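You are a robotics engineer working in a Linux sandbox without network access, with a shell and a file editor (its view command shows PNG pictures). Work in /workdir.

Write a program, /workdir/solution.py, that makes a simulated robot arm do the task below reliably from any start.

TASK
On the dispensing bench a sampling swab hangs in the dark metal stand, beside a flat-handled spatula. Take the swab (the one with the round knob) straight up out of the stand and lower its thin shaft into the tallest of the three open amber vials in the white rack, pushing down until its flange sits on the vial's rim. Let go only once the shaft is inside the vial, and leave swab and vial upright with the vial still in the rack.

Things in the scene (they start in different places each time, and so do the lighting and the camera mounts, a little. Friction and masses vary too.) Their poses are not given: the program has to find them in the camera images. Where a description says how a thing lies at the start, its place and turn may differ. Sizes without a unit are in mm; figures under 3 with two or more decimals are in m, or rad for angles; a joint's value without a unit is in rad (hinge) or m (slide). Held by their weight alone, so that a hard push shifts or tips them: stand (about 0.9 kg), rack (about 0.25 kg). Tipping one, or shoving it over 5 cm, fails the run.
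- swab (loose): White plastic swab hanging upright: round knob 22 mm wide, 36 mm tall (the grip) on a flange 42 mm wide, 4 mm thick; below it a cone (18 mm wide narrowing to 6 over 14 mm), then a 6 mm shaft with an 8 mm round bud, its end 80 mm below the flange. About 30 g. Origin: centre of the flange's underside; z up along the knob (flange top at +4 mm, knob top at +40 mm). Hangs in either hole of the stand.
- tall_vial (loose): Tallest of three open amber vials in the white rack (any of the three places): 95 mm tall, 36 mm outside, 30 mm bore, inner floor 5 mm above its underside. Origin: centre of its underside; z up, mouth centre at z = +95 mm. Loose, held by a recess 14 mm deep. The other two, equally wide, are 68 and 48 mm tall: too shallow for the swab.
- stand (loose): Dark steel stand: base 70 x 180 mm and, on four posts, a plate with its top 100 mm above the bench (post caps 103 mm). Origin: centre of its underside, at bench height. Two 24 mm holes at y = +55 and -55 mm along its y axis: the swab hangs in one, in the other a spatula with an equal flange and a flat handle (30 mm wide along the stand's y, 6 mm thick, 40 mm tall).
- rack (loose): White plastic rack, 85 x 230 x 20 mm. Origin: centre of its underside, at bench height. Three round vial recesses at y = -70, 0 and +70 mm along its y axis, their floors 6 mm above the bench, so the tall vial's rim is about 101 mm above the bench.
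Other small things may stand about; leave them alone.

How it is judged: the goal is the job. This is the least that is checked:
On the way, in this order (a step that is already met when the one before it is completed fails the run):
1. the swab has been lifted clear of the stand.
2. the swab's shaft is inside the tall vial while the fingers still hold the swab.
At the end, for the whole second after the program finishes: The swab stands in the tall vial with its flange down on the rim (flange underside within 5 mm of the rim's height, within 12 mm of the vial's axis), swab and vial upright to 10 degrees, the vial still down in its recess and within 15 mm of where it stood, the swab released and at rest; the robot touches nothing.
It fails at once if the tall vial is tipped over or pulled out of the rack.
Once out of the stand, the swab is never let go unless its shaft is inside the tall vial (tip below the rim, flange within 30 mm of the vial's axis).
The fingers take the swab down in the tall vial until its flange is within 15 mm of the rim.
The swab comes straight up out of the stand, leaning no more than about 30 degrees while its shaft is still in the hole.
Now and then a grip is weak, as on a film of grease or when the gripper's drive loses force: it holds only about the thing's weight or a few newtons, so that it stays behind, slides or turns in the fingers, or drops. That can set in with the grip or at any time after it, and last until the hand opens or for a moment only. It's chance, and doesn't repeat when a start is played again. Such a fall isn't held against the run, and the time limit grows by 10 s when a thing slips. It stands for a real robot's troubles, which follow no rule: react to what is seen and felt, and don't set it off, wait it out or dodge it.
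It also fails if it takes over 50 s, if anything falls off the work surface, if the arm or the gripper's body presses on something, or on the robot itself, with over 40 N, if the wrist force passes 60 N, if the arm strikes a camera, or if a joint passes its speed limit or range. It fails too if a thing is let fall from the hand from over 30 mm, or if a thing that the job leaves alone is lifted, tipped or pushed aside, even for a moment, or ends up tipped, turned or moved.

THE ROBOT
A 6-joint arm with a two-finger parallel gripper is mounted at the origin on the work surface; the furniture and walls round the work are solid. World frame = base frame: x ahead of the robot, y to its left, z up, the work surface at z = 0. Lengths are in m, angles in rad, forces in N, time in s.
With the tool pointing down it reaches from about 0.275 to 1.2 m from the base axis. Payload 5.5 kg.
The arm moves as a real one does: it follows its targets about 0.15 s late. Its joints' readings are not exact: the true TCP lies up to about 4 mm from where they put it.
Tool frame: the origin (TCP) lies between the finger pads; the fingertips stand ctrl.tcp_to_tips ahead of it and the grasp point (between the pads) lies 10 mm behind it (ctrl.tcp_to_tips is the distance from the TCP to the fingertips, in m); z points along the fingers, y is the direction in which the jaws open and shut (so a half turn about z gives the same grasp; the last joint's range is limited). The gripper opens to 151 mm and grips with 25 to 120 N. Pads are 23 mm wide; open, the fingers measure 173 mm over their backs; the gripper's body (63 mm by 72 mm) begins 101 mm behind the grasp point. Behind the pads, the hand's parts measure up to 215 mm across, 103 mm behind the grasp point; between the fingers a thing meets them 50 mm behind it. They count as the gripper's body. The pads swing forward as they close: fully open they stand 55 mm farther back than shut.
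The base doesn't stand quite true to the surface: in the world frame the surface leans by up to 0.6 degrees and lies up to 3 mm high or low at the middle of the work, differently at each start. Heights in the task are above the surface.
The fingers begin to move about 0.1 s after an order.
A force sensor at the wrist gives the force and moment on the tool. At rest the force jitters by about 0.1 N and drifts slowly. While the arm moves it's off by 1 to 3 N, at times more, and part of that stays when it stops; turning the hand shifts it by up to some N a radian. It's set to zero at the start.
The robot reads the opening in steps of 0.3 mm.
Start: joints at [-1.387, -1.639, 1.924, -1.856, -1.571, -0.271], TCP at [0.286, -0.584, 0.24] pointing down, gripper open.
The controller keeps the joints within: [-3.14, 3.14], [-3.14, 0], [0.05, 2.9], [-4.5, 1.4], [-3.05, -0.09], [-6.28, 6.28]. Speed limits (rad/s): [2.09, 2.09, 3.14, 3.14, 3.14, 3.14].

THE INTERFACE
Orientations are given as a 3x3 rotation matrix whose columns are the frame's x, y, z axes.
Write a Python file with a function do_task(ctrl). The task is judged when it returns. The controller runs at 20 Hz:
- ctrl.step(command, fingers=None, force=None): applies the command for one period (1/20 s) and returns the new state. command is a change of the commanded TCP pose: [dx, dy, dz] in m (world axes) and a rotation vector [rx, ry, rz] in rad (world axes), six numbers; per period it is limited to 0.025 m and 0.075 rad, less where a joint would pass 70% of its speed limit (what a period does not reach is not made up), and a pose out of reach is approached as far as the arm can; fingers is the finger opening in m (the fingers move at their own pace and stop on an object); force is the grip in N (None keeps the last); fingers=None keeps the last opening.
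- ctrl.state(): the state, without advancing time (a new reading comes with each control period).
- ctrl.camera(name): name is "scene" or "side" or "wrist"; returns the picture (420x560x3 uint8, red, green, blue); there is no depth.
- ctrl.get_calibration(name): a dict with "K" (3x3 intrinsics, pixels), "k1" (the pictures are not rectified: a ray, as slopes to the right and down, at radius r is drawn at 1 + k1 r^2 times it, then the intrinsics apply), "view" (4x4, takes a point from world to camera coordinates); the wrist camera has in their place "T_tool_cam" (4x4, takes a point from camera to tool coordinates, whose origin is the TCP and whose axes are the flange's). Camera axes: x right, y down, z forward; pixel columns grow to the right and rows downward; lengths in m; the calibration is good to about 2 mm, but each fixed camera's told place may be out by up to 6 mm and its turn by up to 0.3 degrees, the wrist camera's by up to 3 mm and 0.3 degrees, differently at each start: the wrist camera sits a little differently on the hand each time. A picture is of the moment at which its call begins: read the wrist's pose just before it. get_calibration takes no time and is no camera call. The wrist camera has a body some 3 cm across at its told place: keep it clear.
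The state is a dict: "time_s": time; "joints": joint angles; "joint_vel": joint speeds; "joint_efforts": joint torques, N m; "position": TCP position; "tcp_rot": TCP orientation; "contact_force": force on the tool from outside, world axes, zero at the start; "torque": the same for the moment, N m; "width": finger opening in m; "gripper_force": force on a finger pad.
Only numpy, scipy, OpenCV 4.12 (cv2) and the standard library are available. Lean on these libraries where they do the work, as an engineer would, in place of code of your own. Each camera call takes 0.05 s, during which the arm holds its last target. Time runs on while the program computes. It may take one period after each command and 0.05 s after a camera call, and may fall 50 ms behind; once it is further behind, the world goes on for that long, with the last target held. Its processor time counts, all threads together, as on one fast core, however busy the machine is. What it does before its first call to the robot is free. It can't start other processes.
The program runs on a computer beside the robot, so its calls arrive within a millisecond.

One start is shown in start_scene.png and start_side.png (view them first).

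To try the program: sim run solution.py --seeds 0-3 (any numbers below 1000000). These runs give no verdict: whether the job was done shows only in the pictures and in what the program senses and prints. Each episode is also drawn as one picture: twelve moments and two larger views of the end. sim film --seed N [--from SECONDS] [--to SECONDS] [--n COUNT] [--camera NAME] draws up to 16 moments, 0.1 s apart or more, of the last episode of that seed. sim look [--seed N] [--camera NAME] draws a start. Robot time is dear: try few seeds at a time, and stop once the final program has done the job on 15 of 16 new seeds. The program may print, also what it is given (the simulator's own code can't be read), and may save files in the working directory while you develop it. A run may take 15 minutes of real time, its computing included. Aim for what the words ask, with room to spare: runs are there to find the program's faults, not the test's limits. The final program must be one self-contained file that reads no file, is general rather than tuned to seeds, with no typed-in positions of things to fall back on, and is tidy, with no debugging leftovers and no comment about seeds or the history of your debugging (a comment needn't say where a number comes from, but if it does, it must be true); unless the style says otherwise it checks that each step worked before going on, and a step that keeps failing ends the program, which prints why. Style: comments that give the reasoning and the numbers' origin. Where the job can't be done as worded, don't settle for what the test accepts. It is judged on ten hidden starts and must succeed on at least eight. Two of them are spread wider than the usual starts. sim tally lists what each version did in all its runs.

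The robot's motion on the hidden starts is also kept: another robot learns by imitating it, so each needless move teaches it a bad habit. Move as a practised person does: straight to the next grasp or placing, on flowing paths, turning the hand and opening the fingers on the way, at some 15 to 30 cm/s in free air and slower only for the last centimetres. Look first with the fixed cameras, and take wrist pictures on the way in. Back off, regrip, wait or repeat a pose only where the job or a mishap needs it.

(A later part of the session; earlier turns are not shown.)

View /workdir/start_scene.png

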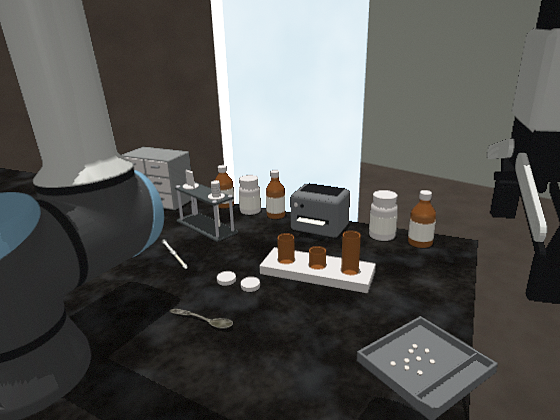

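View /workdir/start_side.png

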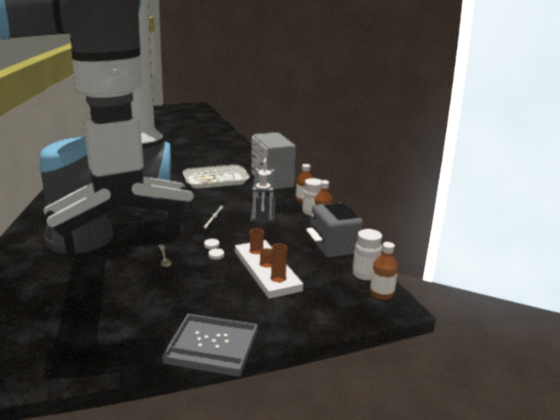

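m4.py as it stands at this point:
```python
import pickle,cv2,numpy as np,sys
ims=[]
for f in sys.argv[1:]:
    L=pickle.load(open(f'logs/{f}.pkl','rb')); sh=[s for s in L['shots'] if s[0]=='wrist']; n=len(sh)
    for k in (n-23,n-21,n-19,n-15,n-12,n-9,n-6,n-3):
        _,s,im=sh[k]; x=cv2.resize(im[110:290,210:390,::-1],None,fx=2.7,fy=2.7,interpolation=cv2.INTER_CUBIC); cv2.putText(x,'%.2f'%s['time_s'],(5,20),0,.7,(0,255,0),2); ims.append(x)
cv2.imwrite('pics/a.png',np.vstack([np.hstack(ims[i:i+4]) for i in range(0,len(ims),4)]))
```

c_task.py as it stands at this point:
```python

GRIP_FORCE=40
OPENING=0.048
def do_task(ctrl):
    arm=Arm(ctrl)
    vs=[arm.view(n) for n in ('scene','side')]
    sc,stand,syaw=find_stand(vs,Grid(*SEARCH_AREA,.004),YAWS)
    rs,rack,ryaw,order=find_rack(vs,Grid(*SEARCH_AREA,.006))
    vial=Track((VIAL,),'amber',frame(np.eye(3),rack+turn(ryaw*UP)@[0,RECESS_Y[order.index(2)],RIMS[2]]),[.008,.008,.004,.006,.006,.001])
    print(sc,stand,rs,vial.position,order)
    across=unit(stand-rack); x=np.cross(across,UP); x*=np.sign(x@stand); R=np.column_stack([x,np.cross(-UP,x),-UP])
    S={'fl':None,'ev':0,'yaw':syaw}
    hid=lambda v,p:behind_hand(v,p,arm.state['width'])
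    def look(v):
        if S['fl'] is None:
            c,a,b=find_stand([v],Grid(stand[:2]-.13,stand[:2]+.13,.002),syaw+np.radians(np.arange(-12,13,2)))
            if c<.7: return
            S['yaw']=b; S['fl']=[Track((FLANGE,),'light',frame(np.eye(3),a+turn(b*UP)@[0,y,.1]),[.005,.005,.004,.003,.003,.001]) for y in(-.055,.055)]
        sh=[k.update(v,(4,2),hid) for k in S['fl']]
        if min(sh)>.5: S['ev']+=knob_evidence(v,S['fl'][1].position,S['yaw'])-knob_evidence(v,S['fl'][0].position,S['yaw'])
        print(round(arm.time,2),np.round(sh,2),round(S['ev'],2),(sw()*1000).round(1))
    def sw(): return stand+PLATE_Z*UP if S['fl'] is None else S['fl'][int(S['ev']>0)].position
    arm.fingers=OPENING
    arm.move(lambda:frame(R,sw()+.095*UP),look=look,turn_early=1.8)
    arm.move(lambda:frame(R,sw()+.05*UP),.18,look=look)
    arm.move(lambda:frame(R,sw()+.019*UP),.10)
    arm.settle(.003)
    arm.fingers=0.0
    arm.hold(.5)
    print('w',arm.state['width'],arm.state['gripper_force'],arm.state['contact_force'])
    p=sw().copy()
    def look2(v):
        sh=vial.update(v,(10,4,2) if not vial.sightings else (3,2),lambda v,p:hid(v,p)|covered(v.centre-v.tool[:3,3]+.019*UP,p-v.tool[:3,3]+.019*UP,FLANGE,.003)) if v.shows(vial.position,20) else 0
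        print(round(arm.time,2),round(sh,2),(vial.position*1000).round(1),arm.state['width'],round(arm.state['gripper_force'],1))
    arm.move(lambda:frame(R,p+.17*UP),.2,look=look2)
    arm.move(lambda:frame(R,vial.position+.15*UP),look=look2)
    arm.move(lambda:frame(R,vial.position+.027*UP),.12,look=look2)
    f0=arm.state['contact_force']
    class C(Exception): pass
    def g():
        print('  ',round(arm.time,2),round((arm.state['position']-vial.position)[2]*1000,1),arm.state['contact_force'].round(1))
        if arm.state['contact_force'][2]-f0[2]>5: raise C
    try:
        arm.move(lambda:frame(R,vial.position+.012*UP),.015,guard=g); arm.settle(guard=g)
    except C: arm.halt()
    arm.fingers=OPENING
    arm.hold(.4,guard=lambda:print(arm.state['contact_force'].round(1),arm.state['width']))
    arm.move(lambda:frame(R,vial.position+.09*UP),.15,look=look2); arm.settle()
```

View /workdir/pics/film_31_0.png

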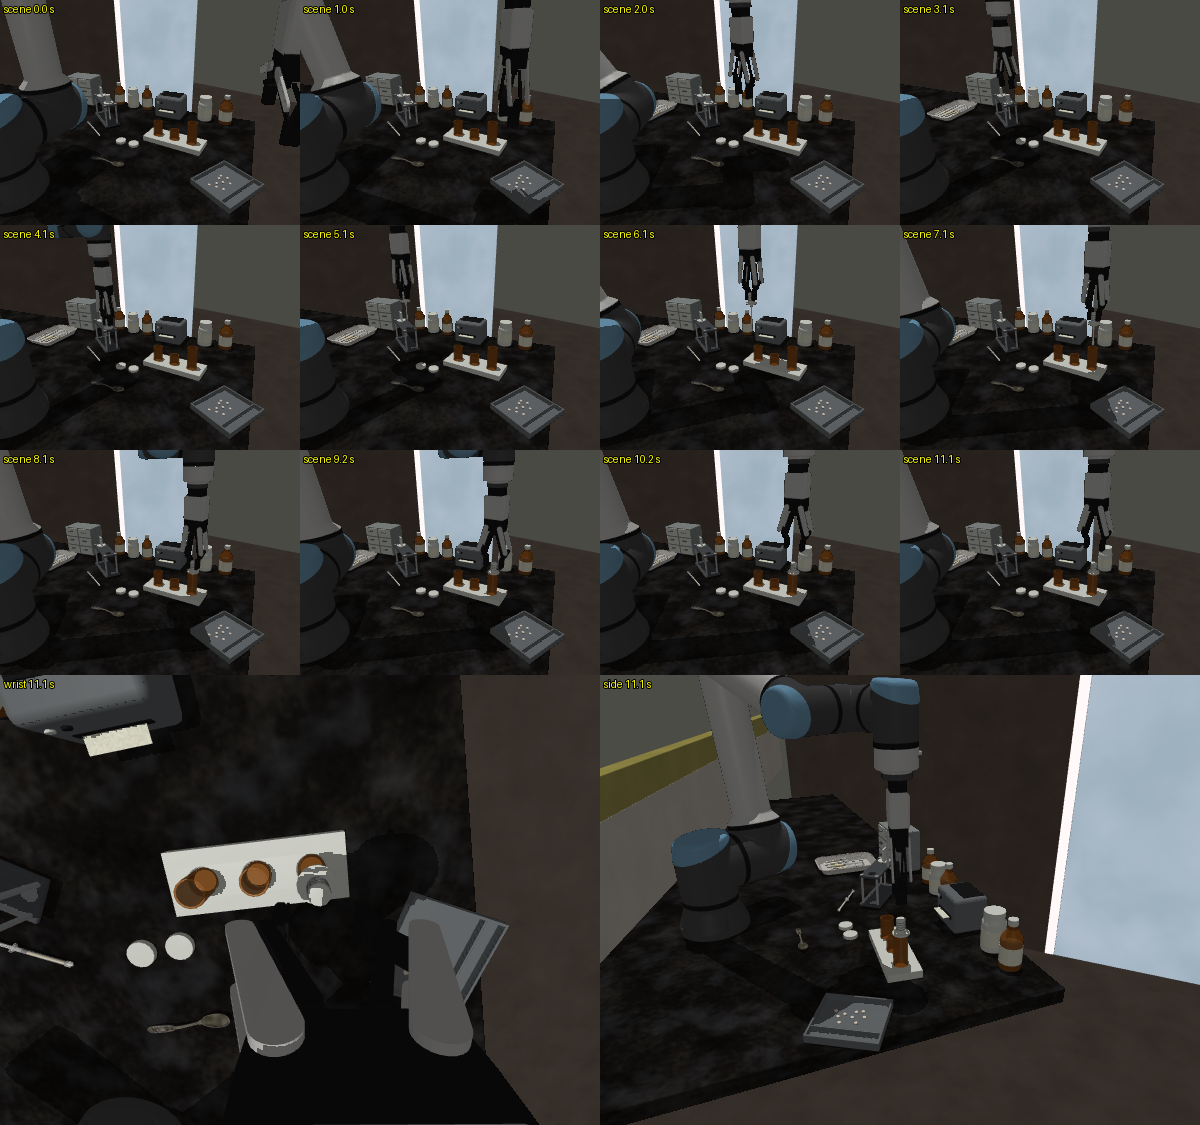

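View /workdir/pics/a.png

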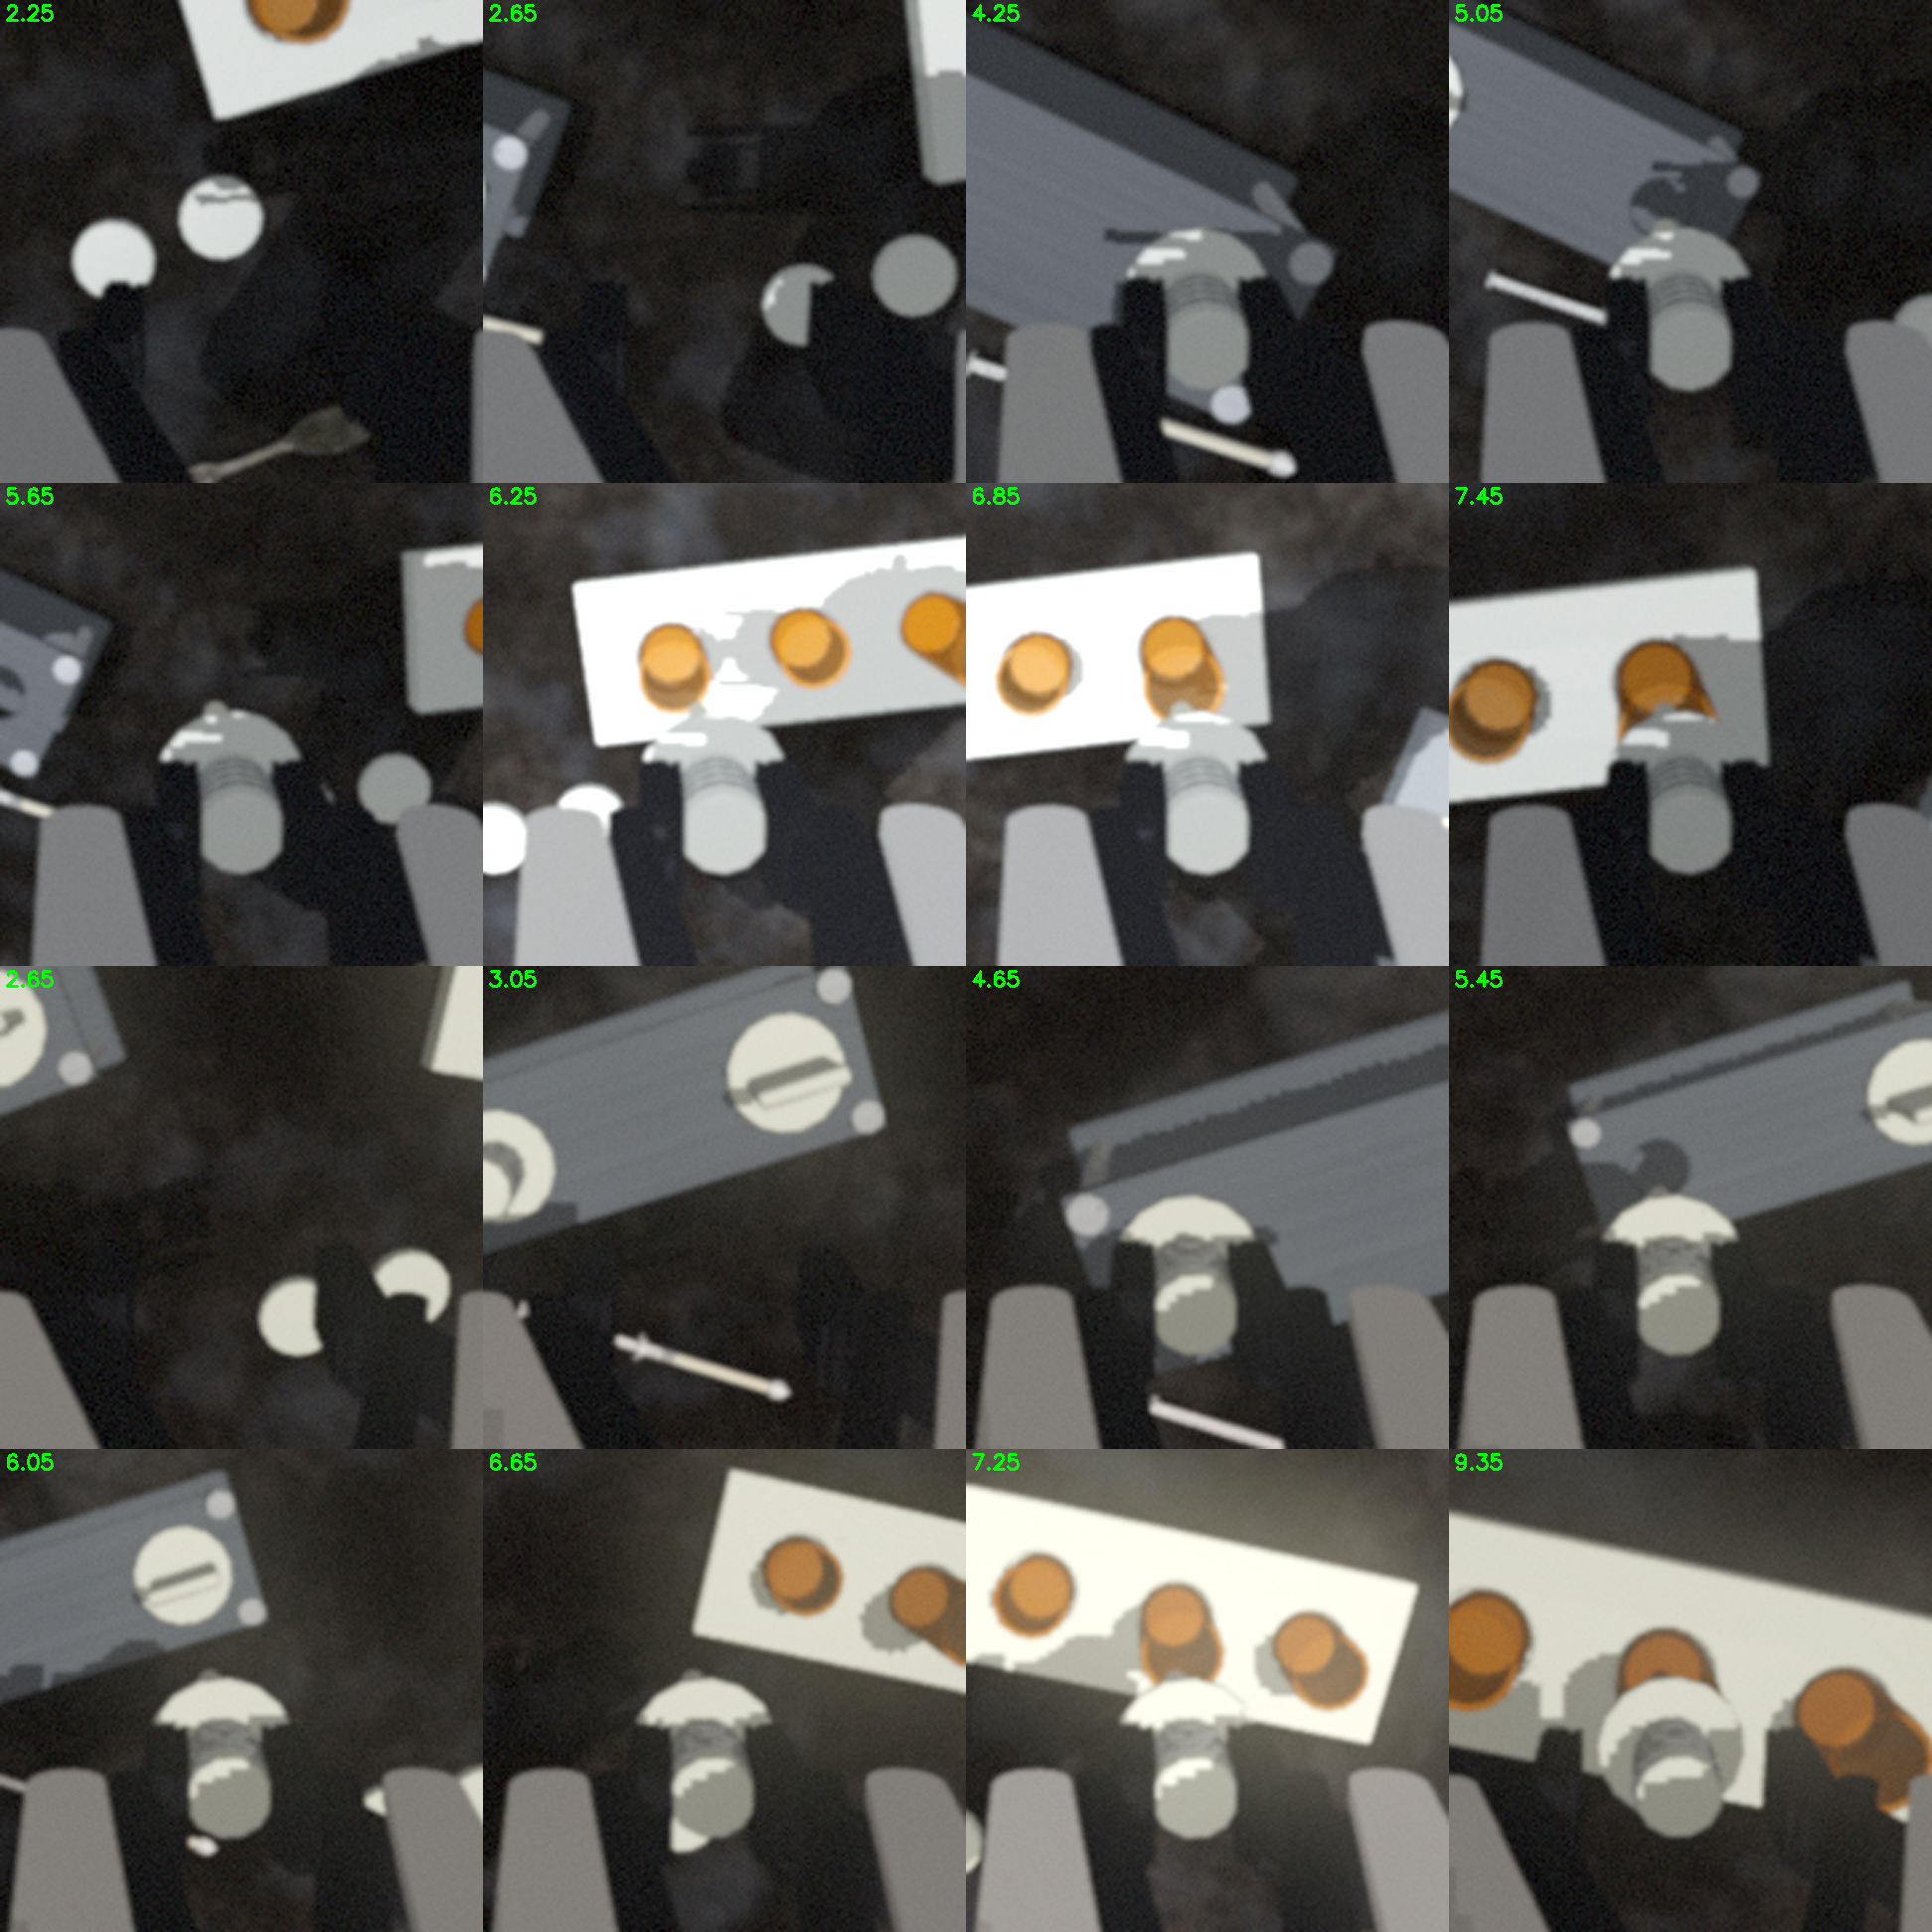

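```bash
cd /workdir; sim run dev.py --seeds 2-13 > o.txt; grep -E "seed.*ran|peaks|LOG|  w " o.txt; cat > sm.py <<'E'
import pickle,sys,re,numpy as np
for sd,f in re.findall(r'seed (\d+): .*?LOG (\d+)',open('o.txt').read(),re.S):
    L=pickle.load(open(f'logs/{f}.pkl','rb')); S=[s for s,c,fi in L['states'] if fi==0.0][8:]
    print(sd,f,' '.join('%.0f/%.0f'%(s['width']*1000,s['gripper_force']) for s in S[::5]))
E
python3 sm.py
```

```text
seed 2: ran (11.1 s)
  peaks (forces smoothed over 0.04 s; joint_speed as a share of its limit): {'wrist_N': 7.35, 'joint_speed': 0.34}
    LOG 406645
    w 0.019596 40.088793290245235 [0.0619673  0.55235117 4.04277116]
seed 3: ran (12.05 s)
  peaks (forces smoothed over 0.04 s; joint_speed as a share of its limit): {'wrist_N': 15.42, 'joint_speed': 0.36}
    LOG 398471
    w 0.01932 40.55197946727276 [-1.36960506  0.26793533  4.87029329]
seed 4: ran (11.05 s)
  peaks (forces smoothed over 0.04 s; joint_speed as a share of its limit): {'wrist_N': 20.06, 'joint_speed': 0.36}
    LOG 404733
    w 0.019596 40.39715440236521 [ 1.7767307  -0.25532019  4.72590093]
seed 5: ran (11.55 s)
  peaks (forces smoothed over 0.04 s; joint_speed as a share of its limit): {'wrist_N': 13.38, 'joint_speed': 0.38}
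    LOG 395479
    w 0.019596 39.93038175323818 [-1.06621692 -1.62816618  4.8661417 ]
seed 6: ran (12.25 s)
  peaks (forces smoothed over 0.04 s; joint_speed as a share of its limit): {'wrist_N': 7.26, 'joint_speed': 0.39}
    LOG 394795
    w 0.01932 40.426408890634775 [-2.49539928 -0.55005292  5.04290037]
seed 7: ran (11.4 s)
  peaks (forces smoothed over 0.04 s; joint_speed as a share of its limit): {'wrist_N': 7.95, 'joint_speed': 0.36}
    LOG 404328
    w 0.019596 40.311737701238606 [-1.63891018  0.49660959  4.96187474]
seed 8: ran (11.7 s)
  peaks (forces smoothed over 0.04 s; joint_speed as a share of its limit): {'wrist_N': 18.13, 'joint_speed': 0.4}
    LOG 407313
    w 0.019596 40.43786583630002 [2.73915021 0.79518356 4.86064293]
seed 9: ran (11.55 s)
  peaks (forces smoothed over 0.04 s; joint_speed as a share of its limit): {'wrist_N': 19.07, 'joint_speed': 0.37}
    LOG 392617
    w 0.019596 40.45258932934303 [-0.87548762  1.58580735  4.58910223]
seed 10: ran (10.7 s)
  peaks (forces smoothed over 0.04 s; joint_speed as a share of its limit): {'wrist_N': 18.8, 'joint_speed': 0.37}
    LOG 405093
    w 0.019596 40.359583360171314 [ 0.29419907 -1.11031446  4.94447194]
seed 11: ran (11.6 s)
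  peaks (forces smoothed over 0.04 s; joint_speed as a share of its limit): {'wrist_N': 7.43, 'joint_speed': 0.39}
    LOG 386202
    w 0.019872 32.667098706863555 [ 1.53331248 -0.1738028   0.82655686]
seed 12: ran (11.6 s)
  peaks (forces smoothed over 0.04 s; joint_speed as a share of its limit): {'wrist_N': 15.87, 'joint_speed': 0.38}
    LOG 401500
    w 0.019596 40.38374822877813 [-0.55820605 -0.14476847  5.7738293 ]
seed 13: ran (11.9 s)
  peaks (forces smoothed over 0.04 s; joint_speed as a share of its limit): {'wrist_N': 7.57, 'joint_speed': 0.34}
    LOG 406294
    w 0.019596 40.336136992618776 [ 1.1604181  -1.33734987  3.72028178]
2 406645 20/40 21/9 21/9 21/9 21/9 21/9 21/9 21/9 21/9 21/9 21/9 21/9 21/9 22/9
3 398471 19/41 19/40 19/40 19/40 19/40 19/40 19/40 19/40 19/40 19/40 19/40 19/40 19/40 19/40 19/40 19/40
4 404733 20/40 20/40 20/40 20/40 20/40 20/40 20/40 20/40 20/40 20/40 20/40 20/40 20/40
5 395479 20/40 20/40 20/40 20/40 20/40 20/40 20/40 20/40 20/40 20/40 20/40 20/40 20/40 20/40 20/40
6 394795 19/40 21/18 21/17 21/17 21/17 21/17 21/17 21/17 21/17 21/17 21/17 21/17 21/17 21/17 21/17 21/17 21/17
7 404328 20/40 20/40 20/40 20/40 20/40 20/24 20/24 20/24 20/24 20/24 20/24 20/24 20/24 20/24 20/24
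8 407313 20/40 20/40 20/40 20/40 20/40 20/40 20/40 20/40 20/40 20/40 20/40 20/40 20/40 20/40 20/40
9 392617 20/40 20/40 20/40 20/40 20/40 20/40 20/40 20/40 20/40 20/40 20/40 20/40 20/40 20/40 20/40
10 405093 20/40 20/40 20/40 20/40 20/40 20/40 20/40 20/40 20/40 20/40 20/40 20/40 20/40 20/40
11 386202 20/40 22/1 6/0 -0/0 0/0 -0/0 -0/0 0/0 0/0 0/0 -0/0 0/0 0/0 0/0 0/0 0/0
12 401500 20/40 19/40 19/40 19/40 19/40 19/40 19/40 19/40 19/40 19/40 19/40 19/40 19/40 19/40 19/40 20/41
13 406294 20/40 21/15 21/15 21/15 21/15 21/15 21/15 21/15 21/15 21/15 21/15 21/15 21/15 21/15 21/15 21/15
```

```bash
cd /workdir; python3 - <<'E'
import pickle,numpy as np
for f in ('386202','406645','404328'):
    L=pickle.load(open(f'logs/{f}.pkl','rb')); S=[s for s,c,fi in L['states'] if fi==0.0]
    print(f)
    for s in (S[:22] if f=='386202' else S[5:16]+S[-24::2]): print('  %.2f z%.1f w%.1f g%.1f'%(s['time_s'],s['position'][2]*1000,s['width']*1000,s['gripper_force']),s['contact_force'].round(1))
E
cat > m4.py <<'E'
import pickle,cv2,numpy as np,sys
ims=[]
for f in sys.argv[1:]:
    L=pickle.load(open(f'logs/{f}.pkl','rb')); t0=[s['time_s'] for s,c,fi in L['states'] if fi==0.0][0]; sh=[s for s in L['shots'] if s[0]=='wrist' and s[1]['time_s']>t0]; n=len(sh)
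    for k in (0,1,2,5,9,13,n-4,n-1):
        _,s,im=sh[k]; x=cv2.resize(im[130:280,230:370,::-1],None,fx=1.8,fy=1.8,interpolation=cv2.INTER_CUBIC); cv2.putText(x,'%.2f'%s['time_s'],(5,20),0,.7,(0,255,0),2); ims.append(x)
cv2.imwrite('pics/a.png',np.vstack([np.hstack(ims[i:i+8]) for i in range(0,len(ims),8)]))
E
python3 m4.py 386202 406645 394795 404328 406294
```

View /workdir/pics/a.png

```text
386202
  3.65 z117.1 w48.0 g0.0 [0.9 0.6 0.1]
  3.70 z116.5 w48.0 g0.0 [0.8 0.6 0. ]
  3.75 z116.3 w41.7 g0.0 [ 1.   0.6 -0.3]
  3.80 z116.2 w33.7 g0.0 [ 1.   0.4 -0.2]
  3.85 z116.1 w25.7 g0.0 [1.3 0.5 0.1]
  3.90 z116.3 w19.6 g40.0 [4.1 0.3 4.9]
  3.95 z116.5 w19.6 g40.4 [0.5 0.9 5.2]
  4.00 z116.5 w19.6 g40.4 [0.5 0.6 5.1]
  4.05 z116.4 w19.6 g40.2 [1.4 0.7 3.6]
  4.10 z116.4 w19.9 g32.7 [ 1.5 -0.2  0.8]
  4.15 z116.2 w21.5 g4.7 [ 0.7  0.4 -0.1]
  4.20 z116.1 w21.8 g1.3 [ 1.   0.5 -0. ]
  4.25 z116.2 w21.8 g0.7 [ 1.1  0.7 -0.2]
  4.35 z118.1 w21.8 g0.6 [ 1.5  0.4 -0.1]
  4.40 z120.1 w21.8 g0.6 [ 1.2  0.6 -1.7]
  4.45 z124.1 w21.8 g0.6 [ 1.   0.8 -1.5]
  4.55 z138.6 w21.8 g0.4 [0.9 0.7 1.6]
  4.60 z145.9 w19.0 g0.0 [ 0.3  1.  -1.8]
  4.65 z155.0 w6.3 g0.0 [ 0.8  0.5 -1. ]
  4.75 z176.0 w0.0 g0.0 [1.6 1.2 2.1]
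  4.80 z184.7 w0.0 g0.0 [ 0.7  0.8 -1.3]
  4.85 z194.4 w0.0 g0.0 [ 1.2  0.5 -0.5]
406645
  4.00 z118.6 w19.6 g39.9 [2.8 1.1 5.3]
  4.05 z118.7 w19.6 g40.2 [-0.4  0.4  5.1]
  4.10 z118.7 w19.6 g40.2 [-0.5  0.4  4.9]
  4.15 z118.7 w19.6 g40.2 [-0.6  0.6  5. ]
  4.20 z118.7 w19.6 g40.1 [0.1 0.6 4. ]
  4.25 z118.5 w21.0 g15.6 [-0.1  0.7 -0.2]
  4.35 z118.5 w21.3 g9.1 [ 0.1  0.6 -0.2]
  4.40 z118.8 w21.3 g9.0 [ 0.1  0.7 -1. ]
  4.45 z120.0 w21.3 g9.0 [ 0.3  1.  -1.3]
  4.55 z127.3 w21.3 g9.0 [0.4 0.9 0.1]
  4.60 z132.1 w21.3 g9.0 [ 0.   0.6 -2.7]
  7.15 z142.7 w21.3 g9.0 [ 0.7  0.7 -0.3]
  7.25 z133.3 w21.3 g9.0 [-0.3  0.4 -0.8]
  7.35 z127.5 w21.3 g9.0 [-0.4  0.9 -1. ]
  7.45 z124.5 w21.3 g9.0 [ 0.1  0.5 -0.6]
  7.55 z122.6 w21.3 g9.0 [ 0.1  0.6 -0.3]
  7.65 z121.1 w21.3 g9.0 [-0.1  0.4 -0.3]
  7.75 z119.6 w21.3 g9.0 [-0.1  0.6 -0.7]
  7.85 z118.1 w21.3 g9.0 [-0.2  0.5 -0.4]
  7.95 z116.6 w21.5 g9.3 [-0.2  0.7  1.1]
  8.05 z115.2 w21.5 g9.0 [0.1 0.9 1.2]
  8.15 z113.7 w21.5 g9.0 [0.2 0.8 1.1]
  8.25 z112.5 w21.5 g9.0 [-0.1  1.   0.9]
404328
  4.05 z121.9 w19.6 g39.9 [1.9 0.8 5.1]
  4.10 z122.0 w19.6 g40.3 [-1.5  0.4  5. ]
  4.15 z122.0 w19.6 g40.3 [-1.6  0.7  5. ]
  4.20 z122.0 w19.6 g40.3 [-1.5  0.5  5.2]
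  4.25 z122.0 w19.6 g40.3 [-1.6  0.5  5. ]
  4.30 z122.0 w19.6 g40.3 [-1.8  0.6  5. ]
  4.35 z122.0 w19.6 g40.3 [-1.3  0.6  4.4]
  4.40 z122.1 w19.6 g39.8 [-0.5  0.3  1. ]
  4.50 z123.7 w19.6 g39.8 [-0.9  0.7 -0.6]
  4.55 z125.6 w19.6 g39.8 [-1.   0.7 -2.2]
  4.60 z129.6 w19.6 g39.9 [-1.3  0.7 -2.2]
  7.50 z145.7 w20.4 g24.1 [-1.4  0.5 -0.9]
  7.60 z137.2 w20.4 g24.1 [-0.8  1.2 -0.7]
  7.70 z132.3 w20.4 g24.1 [-0.9  0.8 -0.6]
  7.80 z129.8 w20.4 g24.1 [-0.9  0.7 -0.1]
  7.90 z128.1 w20.4 g24.1 [-1.1  0.7 -0.5]
  8.00 z126.5 w20.4 g24.1 [-1.2  0.4 -0.1]
  8.10 z125.0 w20.4 g24.1 [-1.1  0.7 -0.4]
  8.20 z123.5 w20.4 g24.1 [-1.1  0.6 -0.6]
  8.30 z122.0 w20.4 g24.1 [-1.1  0.4 -0.5]
  8.40 z120.5 w20.4 g24.1 [-1.1  0.5 -0.4]
  8.50 z119.3 w20.4 g24.2 [-1.1  1.   2.6]
  8.60 z118.1 w20.4 g24.2 [-1.   0.9  2.8]
```

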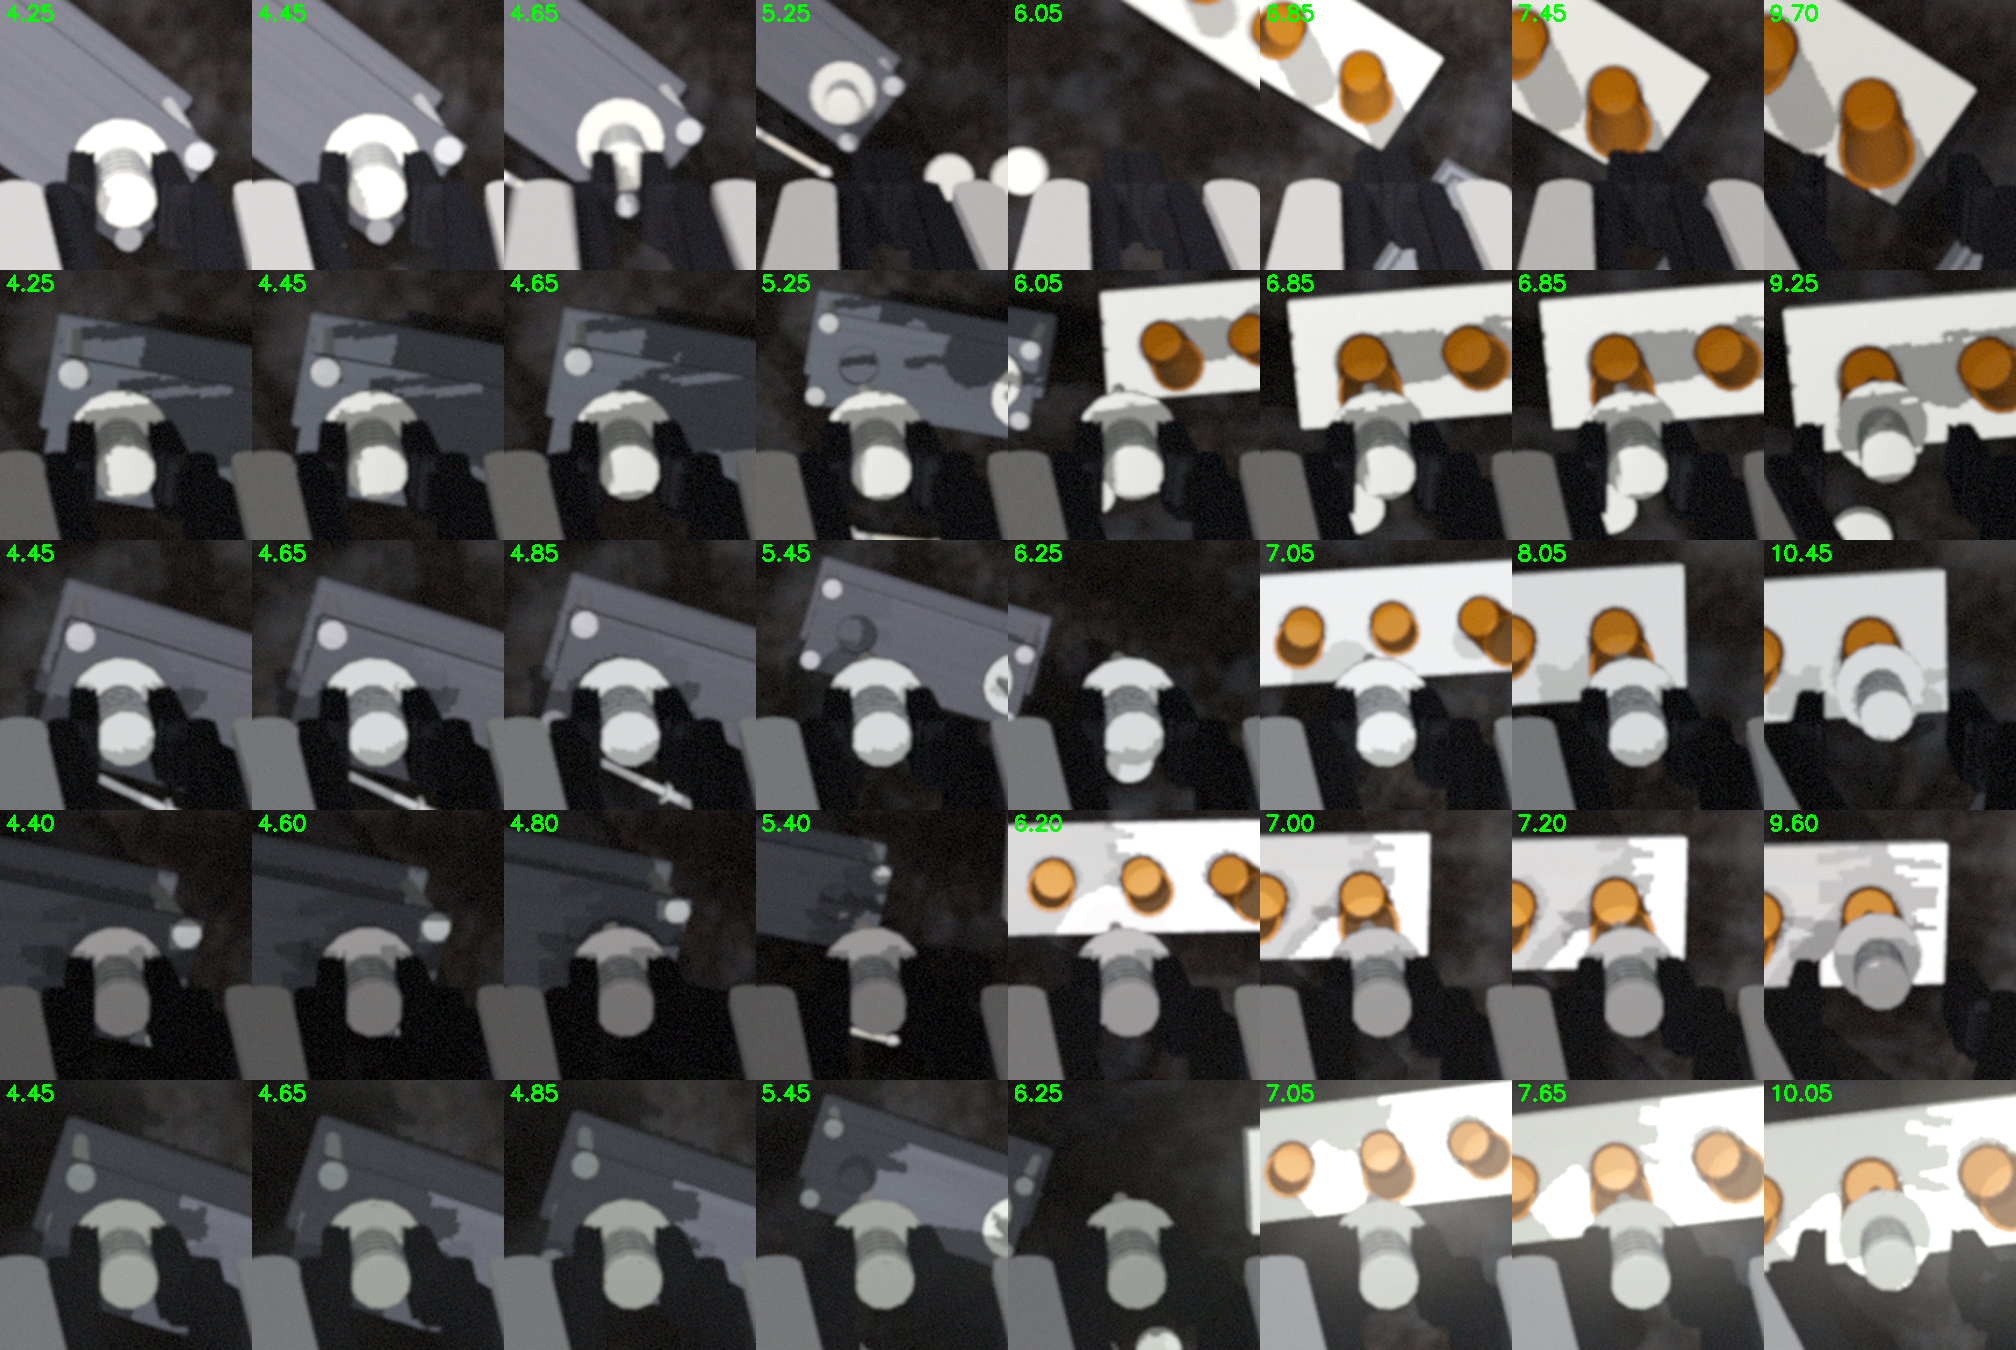

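```bash
cd /workdir; python3 - <<'E'
s=open('c_task.py').read()
i=s.index("    arm.move(lambda:frame(R,vial.position+.15*UP)")
s=s[:i]+'''    class C(Exception): pass
    frac=np.random.default_rng(int(stand[0]*1e4+stand[1]*1e5)%1000).uniform(.15,.75)
    def g():
        if np.linalg.norm((arm.state['position']-p)[:2])>frac*np.linalg.norm((vial.position-p)[:2]): arm.fingers=.024
        if arm.state['width']>.0232: raise C
    try: arm.move(lambda:frame(R,vial.position+.15*UP),guard=g)
    except C: pass
    print('drop',frac,arm.time,arm.state['position'])
    arm.fingers=.06
    arm.hold(3,look=lambda v:0)
    arm.view('scene');arm.view('side')
'''
open('c_drop.py','w').write(s)
E
cat a_geo.py b_arm.py c_drop.py d_log.py > dev.py; sim run dev.py --seeds 14-19 > o.txt; grep -E "seed.*ran|LOG|drop|rror" o.txt; cat > m5.py <<'E'
import pickle,cv2,numpy as np,re
rows=[]
for sd,f in re.findall(r'seed (\d+): .*?LOG (\d+)',open('o.txt').read(),re.S):
    L=pickle.load(open(f'logs/{f}.pkl','rb')); sh=L['shots']
    rows.append(np.hstack([sh[k][2][:300,40:520,::-1] for k in(-14,-9,-3)]+[sh[-2][2][120:,40:520,::-1]]))
cv2.imwrite('pics/a.png',np.vstack(rows))
E
python3 m5.py
```

View /workdir/pics/a.png

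```text
seed 14: ran (10.85 s)
    LOG 401753
    drop 0.3445702876207659 6.4 [0.49481757 0.08931686 0.26037392]
seed 15: ran (10.15 s)
    LOG 405450
    drop 0.15320633173890216 5.7 [0.51677885 0.0256042  0.26319966]
seed 16: ran (10.3 s)
    LOG 401834
    drop 0.16086465896237923 5.9 [0.56265116 0.02029438 0.2668663 ]
seed 17: ran (10.2 s)
    LOG 399247
    drop 0.550572029961344 5.75 [ 0.49374199 -0.13438155  0.25835087]
seed 18: ran (11.05 s)
    LOG 394738
    drop 0.656653981594826 6.65 [0.50053176 0.08365467 0.25847306]
seed 19: ran (10.6 s, 0.05 s of it while the program computed)
    LOG 398524
    drop 0.5336792607289577 6.15 [ 0.56003609 -0.15119074  0.25804882]
```

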